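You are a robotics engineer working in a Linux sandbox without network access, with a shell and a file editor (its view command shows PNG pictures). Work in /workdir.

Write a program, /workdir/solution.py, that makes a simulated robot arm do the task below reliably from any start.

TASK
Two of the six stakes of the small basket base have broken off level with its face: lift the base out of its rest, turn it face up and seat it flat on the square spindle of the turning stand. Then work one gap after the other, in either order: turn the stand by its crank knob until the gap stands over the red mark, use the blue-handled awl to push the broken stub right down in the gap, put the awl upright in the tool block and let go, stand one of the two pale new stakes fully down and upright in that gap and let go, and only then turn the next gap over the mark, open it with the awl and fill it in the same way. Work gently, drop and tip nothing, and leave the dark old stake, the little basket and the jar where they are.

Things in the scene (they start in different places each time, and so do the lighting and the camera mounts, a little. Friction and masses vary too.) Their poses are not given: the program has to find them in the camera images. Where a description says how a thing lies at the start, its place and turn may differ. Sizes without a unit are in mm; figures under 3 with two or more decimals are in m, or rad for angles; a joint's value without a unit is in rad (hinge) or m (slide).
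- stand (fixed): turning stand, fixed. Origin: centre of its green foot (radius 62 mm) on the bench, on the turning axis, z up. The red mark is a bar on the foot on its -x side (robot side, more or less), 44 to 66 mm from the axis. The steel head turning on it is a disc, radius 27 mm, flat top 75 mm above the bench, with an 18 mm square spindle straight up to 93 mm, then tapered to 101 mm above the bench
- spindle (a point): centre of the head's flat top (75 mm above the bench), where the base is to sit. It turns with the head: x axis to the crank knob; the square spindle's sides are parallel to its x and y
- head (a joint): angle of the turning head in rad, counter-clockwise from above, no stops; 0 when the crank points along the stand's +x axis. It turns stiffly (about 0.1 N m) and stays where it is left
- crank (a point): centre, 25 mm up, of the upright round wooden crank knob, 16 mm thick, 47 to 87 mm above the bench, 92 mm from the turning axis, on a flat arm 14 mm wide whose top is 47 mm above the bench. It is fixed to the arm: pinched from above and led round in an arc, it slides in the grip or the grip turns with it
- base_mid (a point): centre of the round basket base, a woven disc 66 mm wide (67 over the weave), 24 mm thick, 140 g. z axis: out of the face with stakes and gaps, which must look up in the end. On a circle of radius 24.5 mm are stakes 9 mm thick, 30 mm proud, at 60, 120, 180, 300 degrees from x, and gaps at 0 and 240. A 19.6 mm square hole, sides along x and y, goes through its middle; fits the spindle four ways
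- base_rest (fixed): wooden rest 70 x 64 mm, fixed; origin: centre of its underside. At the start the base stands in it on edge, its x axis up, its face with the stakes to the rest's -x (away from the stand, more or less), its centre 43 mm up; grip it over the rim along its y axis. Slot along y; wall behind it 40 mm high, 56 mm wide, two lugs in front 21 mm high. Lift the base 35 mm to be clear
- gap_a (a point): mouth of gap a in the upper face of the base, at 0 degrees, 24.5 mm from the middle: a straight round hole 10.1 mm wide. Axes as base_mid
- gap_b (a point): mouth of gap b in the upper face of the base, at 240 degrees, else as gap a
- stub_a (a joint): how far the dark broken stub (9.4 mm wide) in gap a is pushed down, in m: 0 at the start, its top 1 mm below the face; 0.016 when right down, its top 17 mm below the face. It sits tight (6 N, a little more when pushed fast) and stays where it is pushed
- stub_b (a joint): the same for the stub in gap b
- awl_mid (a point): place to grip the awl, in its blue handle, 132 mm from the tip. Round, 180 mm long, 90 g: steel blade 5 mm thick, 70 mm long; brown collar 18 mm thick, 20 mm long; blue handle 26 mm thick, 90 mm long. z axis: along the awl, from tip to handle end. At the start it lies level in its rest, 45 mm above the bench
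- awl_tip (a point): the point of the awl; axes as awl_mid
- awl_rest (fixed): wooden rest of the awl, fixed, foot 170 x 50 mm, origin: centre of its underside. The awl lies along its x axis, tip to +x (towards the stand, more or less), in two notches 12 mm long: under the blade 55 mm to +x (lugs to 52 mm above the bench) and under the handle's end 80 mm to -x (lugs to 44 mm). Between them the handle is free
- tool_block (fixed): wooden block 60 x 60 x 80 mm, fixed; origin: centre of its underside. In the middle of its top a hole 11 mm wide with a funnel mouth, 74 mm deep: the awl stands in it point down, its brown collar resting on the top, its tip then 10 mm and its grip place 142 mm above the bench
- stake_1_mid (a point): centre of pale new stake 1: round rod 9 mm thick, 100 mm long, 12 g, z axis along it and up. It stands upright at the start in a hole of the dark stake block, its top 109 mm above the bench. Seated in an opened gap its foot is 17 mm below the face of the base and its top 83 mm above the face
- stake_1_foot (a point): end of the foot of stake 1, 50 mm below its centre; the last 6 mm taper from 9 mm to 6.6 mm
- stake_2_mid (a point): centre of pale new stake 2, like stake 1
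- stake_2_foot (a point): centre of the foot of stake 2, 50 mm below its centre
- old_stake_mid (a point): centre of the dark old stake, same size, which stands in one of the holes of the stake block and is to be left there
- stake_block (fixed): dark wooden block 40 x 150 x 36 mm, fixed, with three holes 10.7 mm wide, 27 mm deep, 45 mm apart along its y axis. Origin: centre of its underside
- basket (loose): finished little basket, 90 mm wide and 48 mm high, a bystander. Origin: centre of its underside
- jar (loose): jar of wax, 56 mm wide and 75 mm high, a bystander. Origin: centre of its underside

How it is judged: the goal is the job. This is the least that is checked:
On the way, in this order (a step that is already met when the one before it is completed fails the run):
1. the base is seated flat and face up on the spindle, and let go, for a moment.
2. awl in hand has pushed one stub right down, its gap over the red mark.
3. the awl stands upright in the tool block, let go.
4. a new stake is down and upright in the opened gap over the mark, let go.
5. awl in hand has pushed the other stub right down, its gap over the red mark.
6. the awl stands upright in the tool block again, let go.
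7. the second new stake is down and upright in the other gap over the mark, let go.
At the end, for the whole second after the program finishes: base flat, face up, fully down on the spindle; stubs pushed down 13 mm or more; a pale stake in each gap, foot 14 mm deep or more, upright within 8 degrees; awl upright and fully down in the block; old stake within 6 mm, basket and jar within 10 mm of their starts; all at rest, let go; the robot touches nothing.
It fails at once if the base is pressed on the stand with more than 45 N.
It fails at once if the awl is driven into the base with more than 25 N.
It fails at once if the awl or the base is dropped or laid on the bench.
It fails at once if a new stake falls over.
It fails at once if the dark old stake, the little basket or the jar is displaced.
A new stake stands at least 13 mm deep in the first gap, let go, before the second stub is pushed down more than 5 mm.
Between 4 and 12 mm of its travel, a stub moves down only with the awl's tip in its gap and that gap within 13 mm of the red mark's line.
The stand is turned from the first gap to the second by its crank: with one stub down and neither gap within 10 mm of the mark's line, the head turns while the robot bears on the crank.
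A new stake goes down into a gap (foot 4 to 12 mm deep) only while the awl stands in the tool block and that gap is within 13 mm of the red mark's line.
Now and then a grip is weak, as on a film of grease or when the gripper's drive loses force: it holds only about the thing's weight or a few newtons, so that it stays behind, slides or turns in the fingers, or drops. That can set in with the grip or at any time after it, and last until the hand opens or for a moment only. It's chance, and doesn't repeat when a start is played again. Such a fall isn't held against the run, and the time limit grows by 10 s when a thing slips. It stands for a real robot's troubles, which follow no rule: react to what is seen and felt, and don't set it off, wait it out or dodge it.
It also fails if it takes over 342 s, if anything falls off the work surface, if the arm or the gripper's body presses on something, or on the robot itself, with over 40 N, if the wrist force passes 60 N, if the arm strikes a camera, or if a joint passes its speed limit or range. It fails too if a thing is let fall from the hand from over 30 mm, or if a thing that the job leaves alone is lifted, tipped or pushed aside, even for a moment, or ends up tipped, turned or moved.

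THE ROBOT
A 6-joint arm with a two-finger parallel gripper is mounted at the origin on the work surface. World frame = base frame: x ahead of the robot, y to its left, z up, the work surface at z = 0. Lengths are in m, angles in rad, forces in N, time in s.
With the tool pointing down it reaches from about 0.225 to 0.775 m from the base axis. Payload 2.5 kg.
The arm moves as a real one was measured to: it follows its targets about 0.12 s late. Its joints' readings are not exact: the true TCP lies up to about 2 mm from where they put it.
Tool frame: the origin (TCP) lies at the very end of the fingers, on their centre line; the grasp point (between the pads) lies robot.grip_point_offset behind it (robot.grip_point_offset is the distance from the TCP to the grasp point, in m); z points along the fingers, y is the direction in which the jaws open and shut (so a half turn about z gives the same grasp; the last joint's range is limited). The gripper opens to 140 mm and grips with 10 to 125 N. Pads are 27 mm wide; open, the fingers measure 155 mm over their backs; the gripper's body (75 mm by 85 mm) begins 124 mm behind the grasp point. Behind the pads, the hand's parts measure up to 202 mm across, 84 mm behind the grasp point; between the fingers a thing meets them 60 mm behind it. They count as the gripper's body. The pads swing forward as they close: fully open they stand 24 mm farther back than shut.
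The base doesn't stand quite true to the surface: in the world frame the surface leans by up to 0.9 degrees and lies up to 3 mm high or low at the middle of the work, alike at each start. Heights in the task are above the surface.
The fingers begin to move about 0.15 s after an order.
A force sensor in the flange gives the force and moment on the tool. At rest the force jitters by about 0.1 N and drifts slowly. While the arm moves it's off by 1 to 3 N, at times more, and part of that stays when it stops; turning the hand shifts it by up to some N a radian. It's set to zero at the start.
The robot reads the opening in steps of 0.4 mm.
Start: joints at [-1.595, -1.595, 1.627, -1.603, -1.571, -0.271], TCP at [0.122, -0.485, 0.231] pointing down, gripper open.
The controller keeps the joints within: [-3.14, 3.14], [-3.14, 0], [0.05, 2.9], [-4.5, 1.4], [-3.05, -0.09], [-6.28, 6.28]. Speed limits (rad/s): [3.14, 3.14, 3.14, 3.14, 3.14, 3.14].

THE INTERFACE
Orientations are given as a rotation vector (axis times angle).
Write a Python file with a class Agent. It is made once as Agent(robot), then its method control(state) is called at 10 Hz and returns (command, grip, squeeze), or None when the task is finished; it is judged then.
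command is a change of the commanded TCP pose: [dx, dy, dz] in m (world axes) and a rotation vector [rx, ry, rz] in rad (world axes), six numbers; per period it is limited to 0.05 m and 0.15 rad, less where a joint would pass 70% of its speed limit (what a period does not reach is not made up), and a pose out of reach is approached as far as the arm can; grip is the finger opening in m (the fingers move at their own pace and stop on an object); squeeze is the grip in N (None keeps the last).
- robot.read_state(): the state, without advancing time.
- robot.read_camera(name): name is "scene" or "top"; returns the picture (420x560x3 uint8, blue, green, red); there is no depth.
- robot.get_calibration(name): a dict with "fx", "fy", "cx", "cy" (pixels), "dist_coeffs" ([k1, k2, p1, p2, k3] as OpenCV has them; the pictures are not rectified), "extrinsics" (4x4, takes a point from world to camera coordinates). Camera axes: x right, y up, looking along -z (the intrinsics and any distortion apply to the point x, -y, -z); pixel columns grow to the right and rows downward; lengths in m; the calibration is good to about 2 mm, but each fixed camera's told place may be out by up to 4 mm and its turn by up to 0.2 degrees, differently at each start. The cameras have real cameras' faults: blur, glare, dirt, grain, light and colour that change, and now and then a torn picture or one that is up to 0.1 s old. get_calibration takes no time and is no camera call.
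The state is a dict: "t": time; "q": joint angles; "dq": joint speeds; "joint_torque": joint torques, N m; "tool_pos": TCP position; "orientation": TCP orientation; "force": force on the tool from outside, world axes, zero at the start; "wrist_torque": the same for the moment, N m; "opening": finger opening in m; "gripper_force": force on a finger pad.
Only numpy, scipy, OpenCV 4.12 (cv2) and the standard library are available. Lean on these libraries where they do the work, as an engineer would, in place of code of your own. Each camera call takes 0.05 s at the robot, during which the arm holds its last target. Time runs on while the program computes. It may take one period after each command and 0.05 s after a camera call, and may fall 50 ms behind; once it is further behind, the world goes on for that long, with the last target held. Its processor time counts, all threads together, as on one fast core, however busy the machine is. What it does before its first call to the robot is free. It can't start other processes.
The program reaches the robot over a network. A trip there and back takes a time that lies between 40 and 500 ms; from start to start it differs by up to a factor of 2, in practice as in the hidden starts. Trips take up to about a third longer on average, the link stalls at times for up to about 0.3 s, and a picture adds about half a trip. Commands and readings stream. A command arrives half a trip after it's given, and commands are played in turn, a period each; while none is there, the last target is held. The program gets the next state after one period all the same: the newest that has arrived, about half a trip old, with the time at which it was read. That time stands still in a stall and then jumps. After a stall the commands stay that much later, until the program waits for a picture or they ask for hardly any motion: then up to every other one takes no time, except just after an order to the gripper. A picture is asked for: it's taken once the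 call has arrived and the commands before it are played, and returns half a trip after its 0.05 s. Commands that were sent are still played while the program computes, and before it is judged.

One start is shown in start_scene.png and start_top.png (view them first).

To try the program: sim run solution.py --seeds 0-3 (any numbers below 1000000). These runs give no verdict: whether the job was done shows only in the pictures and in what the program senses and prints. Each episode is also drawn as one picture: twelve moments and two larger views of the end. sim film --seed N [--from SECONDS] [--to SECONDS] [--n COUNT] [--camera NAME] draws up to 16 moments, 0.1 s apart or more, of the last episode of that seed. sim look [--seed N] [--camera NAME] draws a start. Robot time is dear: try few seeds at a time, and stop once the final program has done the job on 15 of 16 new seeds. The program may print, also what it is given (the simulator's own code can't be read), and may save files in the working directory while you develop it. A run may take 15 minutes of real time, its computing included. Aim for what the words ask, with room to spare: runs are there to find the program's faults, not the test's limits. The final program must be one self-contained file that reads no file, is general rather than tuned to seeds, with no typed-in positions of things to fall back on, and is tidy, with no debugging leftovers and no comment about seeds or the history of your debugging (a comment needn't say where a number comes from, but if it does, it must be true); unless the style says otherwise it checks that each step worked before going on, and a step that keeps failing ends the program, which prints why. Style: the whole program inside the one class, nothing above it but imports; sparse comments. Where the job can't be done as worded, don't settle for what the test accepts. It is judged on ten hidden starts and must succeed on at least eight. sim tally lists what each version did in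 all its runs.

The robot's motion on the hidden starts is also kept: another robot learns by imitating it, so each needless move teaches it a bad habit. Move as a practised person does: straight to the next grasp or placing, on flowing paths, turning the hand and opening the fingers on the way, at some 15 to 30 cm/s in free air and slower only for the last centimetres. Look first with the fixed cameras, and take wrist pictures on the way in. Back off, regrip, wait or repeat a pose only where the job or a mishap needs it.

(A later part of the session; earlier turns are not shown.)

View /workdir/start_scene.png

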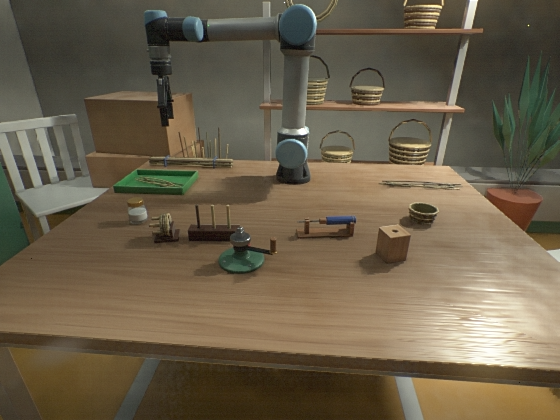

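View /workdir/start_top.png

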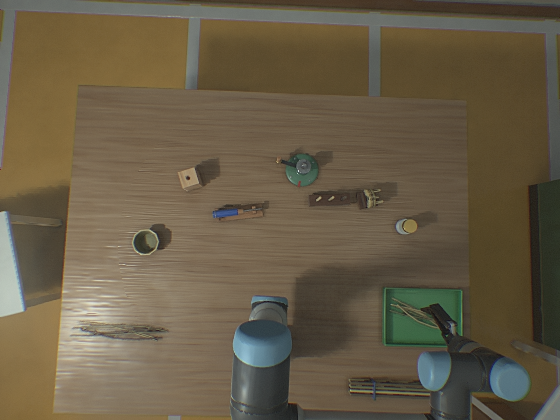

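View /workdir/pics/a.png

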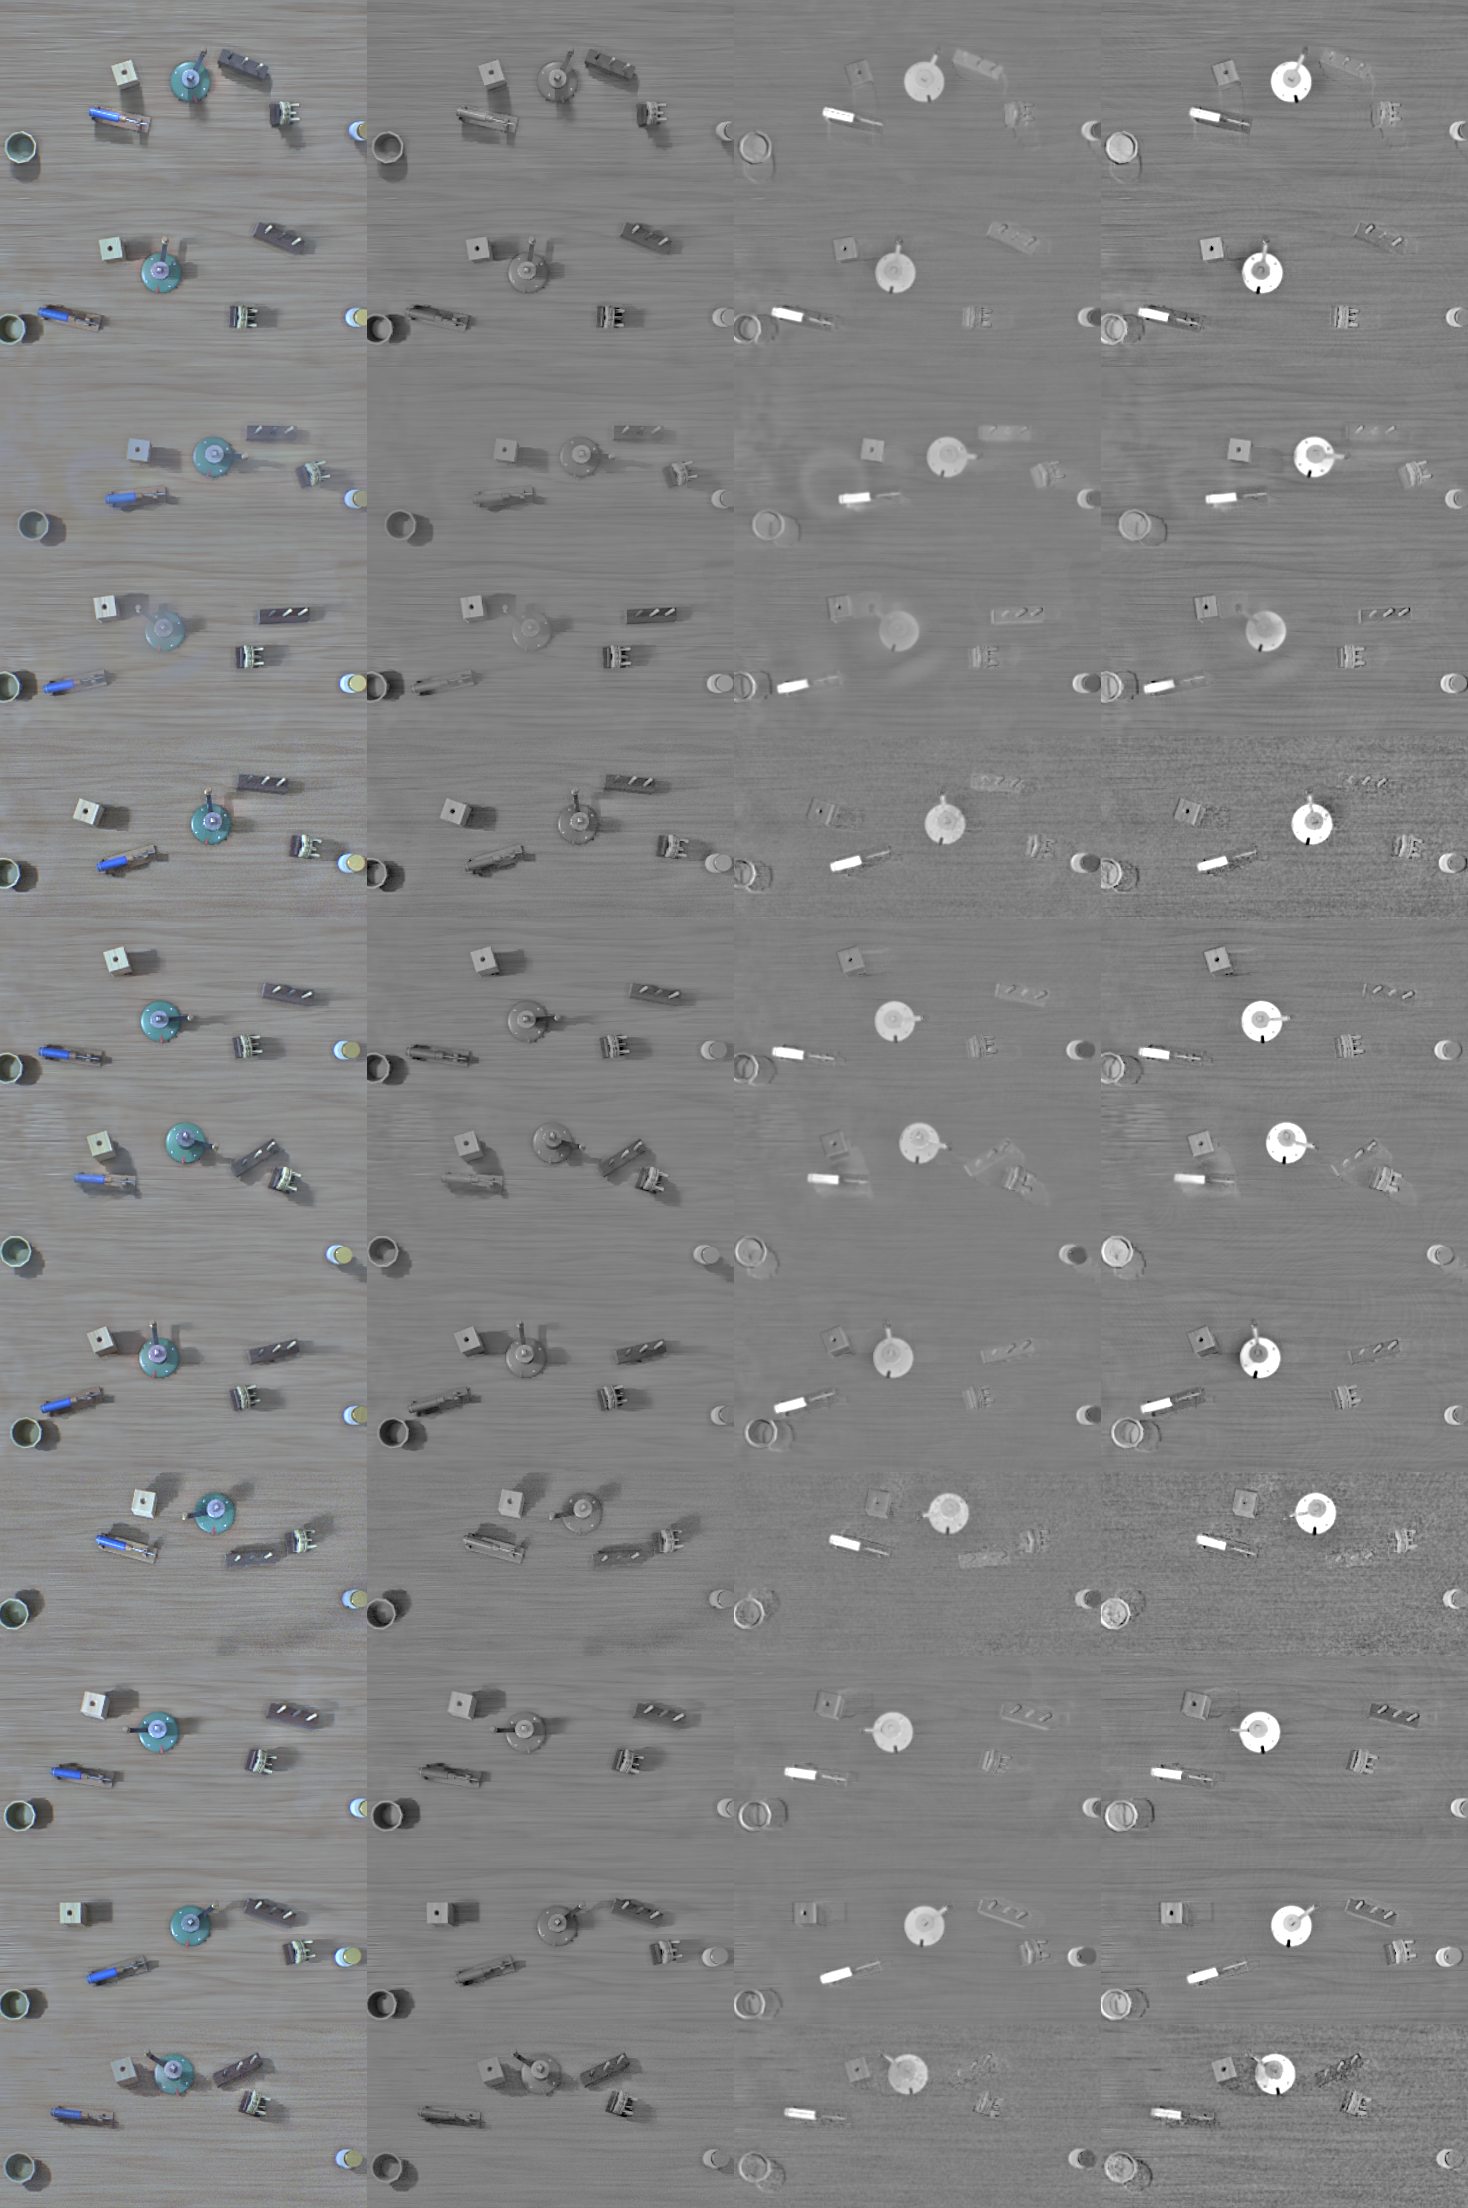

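```bash
cd /workdir; python3 - <<'E'
s=open('dev/vis.py').read()
s=s.replace("""        labels={}
        first=[1+6*labels.setdefault(i if p[2] is None else p[2],len(labels)) for i,p in enumerate(parts)]
""","""        first=[1+6*list(self.PAINT).index(p[2]) for p in parts]
""")
s=s[:s.index("    # models")]+'''    PAINT=dict(foot=(-.3,1.5,1.8),cone=(-.15,1.3,1.7),neck=(-.3,1.3,1.7),mark=(-.1,-.3,-1.5),hub=(-1.,.7,.6),arm=(-.9,.9,.8),steel=(0,.9,.7),spindle=(0,.8,.6),knob=(0,-.3,-.2),
      block=(.3,0,.4),hole=(-.8,0,-.3),rack=(-.55,.3,0),stake=(.3,-.1,.5),old=(-.6,.2,.1),weave=(.1,-.1,.6),rest=(-.6,.3,0),wall=(-.6,.3,0),
      blade=(0,.6,.5),collar=(0,-.2,-.2),handle=(0,2.6,1.6),tray=(0,0,0),lug=(0,-.1,-.1),pad=(-1.,.6,.5),finger=(-1,.6,.5))
    def features(self,img):
        small=cv2.medianBlur(np.uint8(img[::2,::2]),31)
        L=np.log((img+6)/(cv2.resize(small,img.shape[1::-1]).astype('f4')+6))
        return L@np.array([[1/3,1/3,1/3],[1.5,0,-1.5],[0,3,-3]],'f4').T
    def match(self,cam,feat,parts,reach):
        win=self.window(cam,parts,3); x,y,w,h=win
        pal=np.zeros((256,3),'f4'); pal[1:1+6*len(self.PAINT)]=np.repeat(list(self.PAINT.values()),6,0)
        t=cv2.GaussianBlur(cv2.resize(pal[self.draw(cam,parts,win,2)],(w,h),interpolation=cv2.INTER_AREA),(0,0),.7)
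        rx,ry=np.broadcast_to(reach,2); x0,y0=max(x-rx,0),max(y-ry,0)
        F=feat[y0:y+h+ry,x0:x+w+rx]
        m=cv2.dilate(np.float32(np.abs(t).sum(2)>.03),np.ones((3,3)))
        e=cv2.matchTemplate((F*F).sum(2),m,cv2.TM_CCORR); et=(t*t).sum()
        s=cv2.matchTemplate(F,t,cv2.TM_CCORR)/np.sqrt(et*(e+.05*et))
        _,best,_,at=cv2.minMaxLoc(s)
        return best,np.array([x0+at[0]-x,y0+at[1]-y],float)
    def slide(self,cam,p,shift): return self.unproject(cam,self.project(cam,p)+shift,p[2])
    def search(self,feats,model,yaws,z):
        top,scene=self.cams['top'],self.cams['scene']; found=[]
        for y in(-360,-120,120,360):
            p=np.array([550,y,z]); c=[]
            for a in yaws:
                s,d=self.match(top,feats['top'],self.put(self.flat(550,y,a),model),(37,62)); c.append((s,a,self.slide(top,p,d)))
            found+=sorted(c,key=lambda k:-k[0])[:2]
        out=[]
        for _,a0,p in found:
            c=[]
            for a in a0+np.array([-.12,0,.12]):
                s,d=self.match(top,feats['top'],self.put(self.flat(*p[:2],a),model),4); c.append((s,a,self.slide(top,p,d)))
            s,a,p=max(c,key=lambda k:k[0])
            s2,d=self.match(scene,feats['scene'],self.put(self.flat(*p[:2],a),model),4)
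            out.append((s+.5*s2,s,s2,np.r_[p[:2],a],d))
        return sorted(out,key=lambda k:-k[0])
    def m_foot(s,D={}):
        d=dict(rim=6,cone=14,neck=17,hub=21,hubz=40,disc=62,R=62,top=23,r27=27); d.update(D)
        return [s.rod(d['R'],(0,d['rim']),0,'foot',n=32),s.rod((d['R'],d['top']),(d['rim'],d['cone']),1,'cone',n=32),s.rod(d['neck'],(d['cone'],d['hubz']),2,'neck'),
            s.rod(d['hub'],(d['hubz'],d['disc']),3,'hub'),s.rod(d['r27'],(d['disc'],75),4,'steel')]
    def m_mark(s,yaw,D={}):
        d=dict(markz=10,markw=3); d.update(D)
        return s.put(s.flat(0,0,yaw),[s.box((-66,-44),(-d['markw'],d['markw']),(d['markz']-3,d['markz']),1.5,'mark')])
    def m_crank(s,a,D={}):
        d=dict(armz=40); d.update(D)
        return s.put(s.flat(0,0,a),[s.box((18,98),(-7,7),(d['armz'],47),3,'arm'),s.rod(8,(47,87),4,'knob',(92,0)),s.rod((12.7,12.7),(75,93),5,'spindle',n=8),s.rod((11,6),(93,101),6,'spindle',n=8)])
    def m_block(s,D=dict()):
        d=dict(hole=8,w=30); d.update(D); w=d['w']
        return [s.box((-w,w),(-w,w),(0,80),0,'block'),s.rod(d['hole'],(79.9,80),1,'hole')]
    def m_rack(s,old=None,D={}):
        d=dict(w=20,l=75); d.update(D)
        return [s.box((-d['w'],d['w']),(-d['l'],d['l']),(0,36),0,'rack')]+[s.rod(4.5,(36,109),1,'old' if y==old else 'stake',(0,y),10) for y in(-45,0,45)]
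    def m_base(s,D={}):
        d=dict(r=33.5); d.update(D)
        return [s.rod(d['r'],(-12,12),0,'weave',n=24)]+[s.rod(4.5,(12,42),1,'stake',24.5*np.array([np.cos(a),np.sin(a)]),10) for a in np.radians([60,120,180,300])]
    def m_rest(s,D={}):
        d=dict(foot=8,w0=13,w1=21,bx=0,fx=0,by=0,roll=0); d.update(D)
        T=s.pose((d['bx'],d['by'],43),Rot.from_rotvec([0,-np.pi/2,0]))@s.flat(0,0,d['roll']/24)
        return [s.box((-35+d['fx'],35+d['fx']),(-32,32),(0,d['foot']),0,'rest'),s.box((d['w0'],d['w1']),(-28,28),(d['foot'],40),1,'wall')]+[(v,1,p) for v,_,p in s.put(T,s.m_base(D))]
    def m_awl(s):
        return [s.rod((1,2.5),(0,6),0,'blade',n=10),s.rod(2.5,(6,70),0,'blade',n=10),s.rod(9,(70,90),0,'collar'),s.rod(13,(90,180),0,'handle')]
    def m_awlrest(s,D={}):
        d=dict(foot=6,tip=85,w1=10,w2=17); d.update(D)
        T=s.pose((d['tip'],0,45),Rot.from_rotvec([0,-np.pi/2,0]))
        return [s.box((-85,85),(-25,25),(0,d['foot']),0,'tray'),s.box((49,61),(-d['w1'],d['w1']),(d['foot'],52),1,'lug'),s.box((-86,-74),(-d['w2'],d['w2']),(d['foot'],40),1,'lug')]+s.put(T,s.m_awl(),2)
    def setback(s,w): return 100-np.sqrt(1e4-(w/2-4.7)**2)
    def m_fingers(s,w,D={}):
        d=dict(t=7.5,t2=12,l1=30,l2=65,dz=0,hw=13.5,dw=0); d.update(D)
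        z=-s.setback(w)+d['dz']; h=w/2+d['dw']; a=d['hw']
        return [p for k in(1,-1) for p in(s.box((-a,a),sorted((k*h,k*(h+d['t']))),(z-d['l1'],z),0,'pad'),s.box((-a,a),sorted((k*h,k*(h+d['t2']))),(z-d['l2'],z-d['l1']),0,'finger'))]
'''
open('dev/vis.py','w').write(s)
E
cat > dev/det.py <<'E'
import pickle,glob,cv2,numpy as np,sys,time
sys.path.insert(0,'dev')
from vis import *
cv2.setNumThreads(1)
np.set_printoptions(precision=2,suppress=True,linewidth=200)
fs=sorted(glob.glob('data/s*.pkl'))
res={}; rows=[]
def show(dbg,z=4):
    t=[]
    for win,img,syn,lab in dbg.values():
        x,y,w,h=win
        for im in(img[y:y+h,x:x+w],syn):
            c=np.zeros((56,70,3),'u1'); im=np.clip(im,0,255)[:56,:70]; c[:im.shape[0],:im.shape[1]]=im
            t.append(cv2.resize(c,None,fx=z,fy=z,interpolation=cv2.INTER_NEAREST))
    return np.hstack(t)
for f in fs:
    d=pickle.load(open(f,'rb')); v=V(); v.setup(d['cal'])
    im={n:np.mean(d['img'][n],0).astype('f4') for n in d['img']}
    t0=time.time(); ft={n:v.features(im[n]) for n in im}; r={}
    for name,m,yaws,z in(('stand',v.m_foot(),[0],10),('awl',v.m_awlrest(),np.radians(np.arange(0,360,15)),45),('block',v.m_block(),np.radians(np.arange(0,90,22.5)),80),('rack',v.m_rack(0),np.radians(np.arange(0,180,15)),36),('rest',v.m_rest(),np.radians(np.arange(0,360,20)),43)):
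        o=v.search(ft,m,yaws,z); b=o[0]; alt=[k for k in o if np.linalg.norm(k[3][:2]-b[3][:2])>30][0]
        r[name]=b
        print(f[5:8],name,np.array(b[:3]),b[3],b[4],'alt',np.array(alt[:3]),alt[3])
    p=r['stand'][3]; T=v.flat(*p[:2],0)
    A=np.radians(np.arange(0,360,4))
    sc=[sum(v.match(v.cams[n],ft[n],v.put(T,v.m_foot()+v.m_crank(a)),k)[0] for n,k in(('top',1),('scene',4))) for a in A]; cr=A[np.argmax(sc)]
    sc=[v.match(v.cams['top'],ft['top'],v.put(T,v.m_foot()+v.m_crank(cr)+v.m_mark(a)),1)[0] for a in A]; mk=A[np.argmax(sc)]
    T=v.flat(*r['rack'][3])
    sc=[sum(v.match(v.cams[n],ft[n],v.put(T,v.m_rack(o)),4)[0] for n in ft) for o in(-45,0,45)]
    r['old']=(-45,0,45)[np.argmax(sc)]; r['crank']=cr; r['mark']=mk
    print('crank',np.degrees([cr,mk]),np.array(sc),time.time()-t0)
    res[f]=r
pickle.dump(res,open('exp/coarse.pkl','wb'))
E
OMP_NUM_THREADS=1 python3 dev/det.py
```

```text
s0_ stand [1.31 0.89 0.85] [562.05 -20.75  -0.12] [-2.  1.] alt [0.65 0.39 0.51] [422.47 256.28   0.12]
s0_ awl [1.3  0.86 0.88] [469.17 287.6    1.31] [-3.  1.] alt [1.29 0.85 0.88] [443.39 188.79   4.45]
s0_ block [0.77 0.51 0.5 ] [579.44 172.43   0.12] [-1.  4.] alt [0.7  0.49 0.42] [559.66   5.98   1.18]
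s0_ rack [1.09 0.75 0.68] [ 592.63 -190.39    2.62] [-2.  4.] alt [0.71 0.62 0.18] [396.16 189.44   3.  ]
s0_ rest [0.83 0.51 0.63] [ 460.82 -301.87    1.75] [-4.  1.] alt [0.76 0.5  0.52] [327.85 492.06   3.37]
crank [332.  16.] [1.52 1.43 1.42] 1.3890295028686523
s10 stand [1.28 0.88 0.8 ] [540.17  67.82  -0.12] [2. 0.] alt [0.85 0.56 0.57] [538.64  31.86   0.  ]
s10 awl [1.22 0.83 0.77] [395.78 338.96   4.45] [1. 0.] alt [1.19 0.83 0.73] [421.95 436.63   1.31]
s10 block [ 0.4   0.48 -0.17] [455.5  484.71   1.3 ] [4. 2.] alt [ 0.39  0.49 -0.2 ] [604.16 216.77   0.  ]
s10 rack [1.16 0.78 0.75] [ 643.79 -289.55    2.76] [2. 2.] alt [0.95 0.63 0.65] [ 660.27 -257.04   -0.12]
s10 rest [0.72 0.54 0.35] [546.18  28.33   5.12] [-2.  4.] alt [0.71 0.54 0.34] [515.68  43.11   0.  ]
crank [352. 344.] [1.42 1.53 1.41] 1.403752088546753
s11 stand [1.32 0.87 0.91] [539.01 -90.14  -0.12] [-1.  0.] alt [0.54 0.45 0.18] [442.59 201.16  -0.12]
s11 awl [1.3  0.87 0.87] [404.19 237.91   1.69] [0. 0.] alt [1.29 0.86 0.86] [416.17 137.59   4.83]
s11 block [0.71 0.51 0.4 ] [532.71 -63.45   0.  ] [0. 4.] alt [ 0.52  0.52 -0.  ] [553.68 134.16   0.  ]
s11 rack [1.15 0.76 0.78] [ 607.82 -263.38    0.  ] [-1.  1.] alt [0.85 0.62 0.48] [339.99 453.15  -0.12]
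s11 rest [0.77 0.48 0.58] [326.81 441.42   0.  ] [-4.  1.] alt [0.72 0.55 0.35] [ 484.43 -390.      1.97]
crank [164. 340.] [1.4  1.54 1.39] 1.419318437576294
s1_ stand [1.22 0.78 0.88] [571.62  58.34   0.  ] [ 0. -4.] alt [0.45 0.39 0.13] [434.31 389.61   0.  ]
s1_ awl [1.23 0.85 0.75] [412.54 321.78   4.97] [-1. -3.] alt [1.19 0.8  0.78] [385.35 422.14   1.83]
s1_ block [0.53 0.35 0.34] [ 405.33 -484.39    0.  ] [-2.  4.] alt [0.44 0.31 0.24] [454.33 -16.37   0.39]
s1_ rack [1.05 0.68 0.73] [ 615.23 -304.85    0.  ] [-3. -2.] alt [0.98 0.65 0.66] [ 614.1 -260.4    0. ]
s1_ rest [0.75 0.52 0.46] [572.24  21.48   5.12] [4. 4.] alt [0.67 0.43 0.47] [ 500.54 -305.46    1.75]
crank [ 48. 340.] [1.43 1.41 1.52] 1.4536762237548828
s2_ stand [1.29 0.89 0.8 ] [541.86 -82.94   0.12] [ 1. -1.] alt [0.78 0.5  0.55] [545.28 -31.6   -0.12]
s2_ awl [1.28 0.87 0.82] [405.05 265.33   1.83] [ 0. -1.] alt [1.26 0.86 0.8 ] [430.68 166.62   4.97]
s2_ block [0.69 0.5  0.38] [534.7  -56.82   0.  ] [4. 4.] alt [0.53 0.35 0.37] [549.09 -23.62   0.12]
s2_ rack [1.02 0.73 0.58] [ 662.72 -239.23   -0.12] [4. 1.] alt [0.96 0.68 0.56] [ 656.13 -283.54    3.  ]
s2_ rest [0.7  0.51 0.37] [530.63 -55.04   5.36] [1. 4.] alt [0.65 0.44 0.41] [ 470.06 -366.28    1.4 ]
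crank [  8. 348.] [1.34 1.31 1.43] 1.4473328590393066
s3_ stand [1.33 0.88 0.89] [499.11  70.46   0.  ] [1. 0.] alt [0.89 0.56 0.68] [505.8   30.5    0.12]
s3_ awl [1.22 0.84 0.76] [395.59 335.21   4.57] [1. 0.] alt [1.21 0.85 0.72] [407.54 436.36   1.43]
s3_ block [0.51 0.41 0.19] [676.46 201.75   0.12] [ 4. -4.] alt [0.39 0.3  0.18] [ 413.15 -474.06    0.27]
s3_ rack [1.06 0.75 0.62] [ 581.85 -316.57    3.  ] [2. 1.] alt [0.76 0.53 0.45] [ 407.84 -226.27    0.12]
s3_ rest [0.75 0.56 0.4 ] [475.6   49.42   6.05] [ 3. -4.] alt [0.7 0.5 0.4] [528.58  27.32   3.26]
crank [184.   0.] [1.26 1.37 1.27] 1.3735990524291992
s4_ stand [1.33 0.88 0.9 ] [694.09  -6.53   0.  ] [ 0. -1.] alt [0.7  0.43 0.54] [545.48 294.49  -0.12]
s4_ awl [1.25 0.84 0.83] [581.98 332.05   1.45] [ 0. -1.] alt [1.24 0.83 0.83] [569.38 230.29   4.59]
s4_ block [0.71 0.5  0.42] [679.16  17.65   0.  ] [2. 4.] alt [0.6  0.44 0.33] [675.06 248.64   0.12]
s4_ rack [1.02 0.74 0.55] [ 629.08 -230.8     0.26] [4. 4.] alt [0.89 0.68 0.42] [608.86 177.31   1.83]
s4_ rest [0.85 0.57 0.56] [ 576.13 -303.2     1.17] [0. 0.] alt [0.8  0.59 0.42] [678.5  234.46   4.89]
crank [176. 348.] [1.29 1.29 1.39] 1.420173168182373
s5_ stand [1.27 0.87 0.79] [599.39  76.37   0.12] [ 1. -1.] alt [0.82 0.54 0.57] [600.86  32.77  -0.12]
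s5_ awl [1.23 0.84 0.78] [463.13 330.85   4.97] [ 0. -2.] alt [1.21 0.84 0.74] [436.69 430.76   1.83]
s5_ block [0.59 0.47 0.22] [585.93  96.11   0.27] [-4.  4.] alt [0.4  0.34 0.13] [530.61 497.37   0.39]
s5_ rack [1.06 0.73 0.66] [ 611.49 -270.27    0.26] [-1.  1.] alt [1.02 0.7  0.65] [ 611.88 -306.62    0.12]
s5_ rest [0.76 0.56 0.4 ] [576.42  51.59   0.  ] [ 4. -4.] alt [0.72 0.45 0.55] [ 474.68 -181.15    1.87]
crank [  8. 344.] [1.37 1.39 1.52] 1.495969295501709
s6_ stand [1.3  0.89 0.82] [687.18 -93.35   0.  ] [1. 0.] alt [0.46 0.4  0.13] [626.56 217.31  -0.12]
s6_ awl [1.25 0.86 0.78] [602.2  267.81   1.31] [0. 0.] alt [1.22 0.85 0.75] [574.58 166.96   4.45]
s6_ block [ 0.56  0.6  -0.08] [705.24 119.85  -0.12] [0. 0.] alt [0.56 0.5  0.12] [ 669.57 -112.37    0.  ]
s6_ rack [1.02 0.7  0.65] [ 543.78 -202.62    0.12] [1. 3.] alt [0.91 0.62 0.58] [ 559.54 -252.24    0.26]
s6_ rest [0.76 0.47 0.58] [ 596.73 -349.73    1.63] [-1.  0.] alt [0.73 0.44 0.56] [398.92 499.28   5.47]
crank [104. 356.] [1.29 1.35 1.28] 1.4588828086853027
s7_ stand [1.33 0.88 0.89] [577.    76.93  -0.12] [1. 1.] alt [0.85 0.53 0.65] [590.38  31.78  -0.12]
s7_ awl [1.21 0.86 0.68] [456.59 400.98   1.43] [0. 1.] alt [1.2  0.86 0.69] [441.48 298.59   4.57]
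s7_ block [0.64 0.49 0.32] [574.84 106.96   0.51] [-4.  4.] alt [0.63 0.49 0.28] [550.83  88.86   0.79]
s7_ rack [0.96 0.66 0.6 ] [ 626.02 -330.58    2.88] [1. 2.] alt [0.71 0.53 0.38] [ 499.57 -268.9    -0.12]
s7_ rest [0.71 0.52 0.37] [581.01  38.79   5.01] [4. 4.] alt [0.66 0.43 0.47] [ 484.58 -232.28    1.28]
crank [192.   4.] [1.17 1.26 1.16] 1.4607651233673096
s8_ stand [1.33 0.89 0.89] [551.01 -21.48   0.  ] [ 1. -2.] alt [0.56 0.44 0.23] [427.97 265.4    0.  ]
s8_ awl [1.3  0.88 0.83] [381.15 293.4    1.83] [ 2. -1.] alt [1.28 0.87 0.82] [409.21 195.67   4.97]
s8_ block [0.7  0.5  0.41] [539.12   5.29   0.  ] [3. 4.] alt [0.48 0.35 0.26] [ 449.96 -478.47    0.27]
s8_ rack [1.1  0.72 0.77] [ 587.14 -263.78    2.88] [3. 1.] alt [0.97 0.62 0.7 ] [ 603.7  -230.13    3.  ]
s8_ rest [0.77 0.55 0.43] [526.47 -45.9    0.12] [ 4. -4.] alt [0.74 0.53 0.41] [578.7   -7.65   0.35]
crank [308. 348.] [1.39 1.49 1.4 ] 1.430922508239746
s9_ stand [1.31 0.87 0.89] [659.44  29.5    0.  ] [ 1. -2.] alt [0.55 0.34 0.41] [494.61 370.81  -0.12]
s9_ awl [1.14 0.73 0.84] [536.62 403.08   1.45] [-1. -2.] alt [1.14 0.73 0.83] [526.64 298.78   4.59]
s9_ block [0.61 0.43 0.36] [657.33  18.04   1.06] [3. 4.] alt [0.6  0.45 0.3 ] [633.65  44.53   0.67]
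s9_ rack [0.89 0.65 0.47] [ 662.73 -197.37    0.26] [4. 3.] alt [0.78 0.56 0.44] [373.43 494.82   2.88]
s9_ rest [0.73 0.55 0.37] [632.91  64.2    1.4 ] [-2.  3.] alt [0.71 0.53 0.37] [648.53  -6.8    4.66]
crank [56.  8.] [1.09 1.13 1.09] 1.4314513206481934
```

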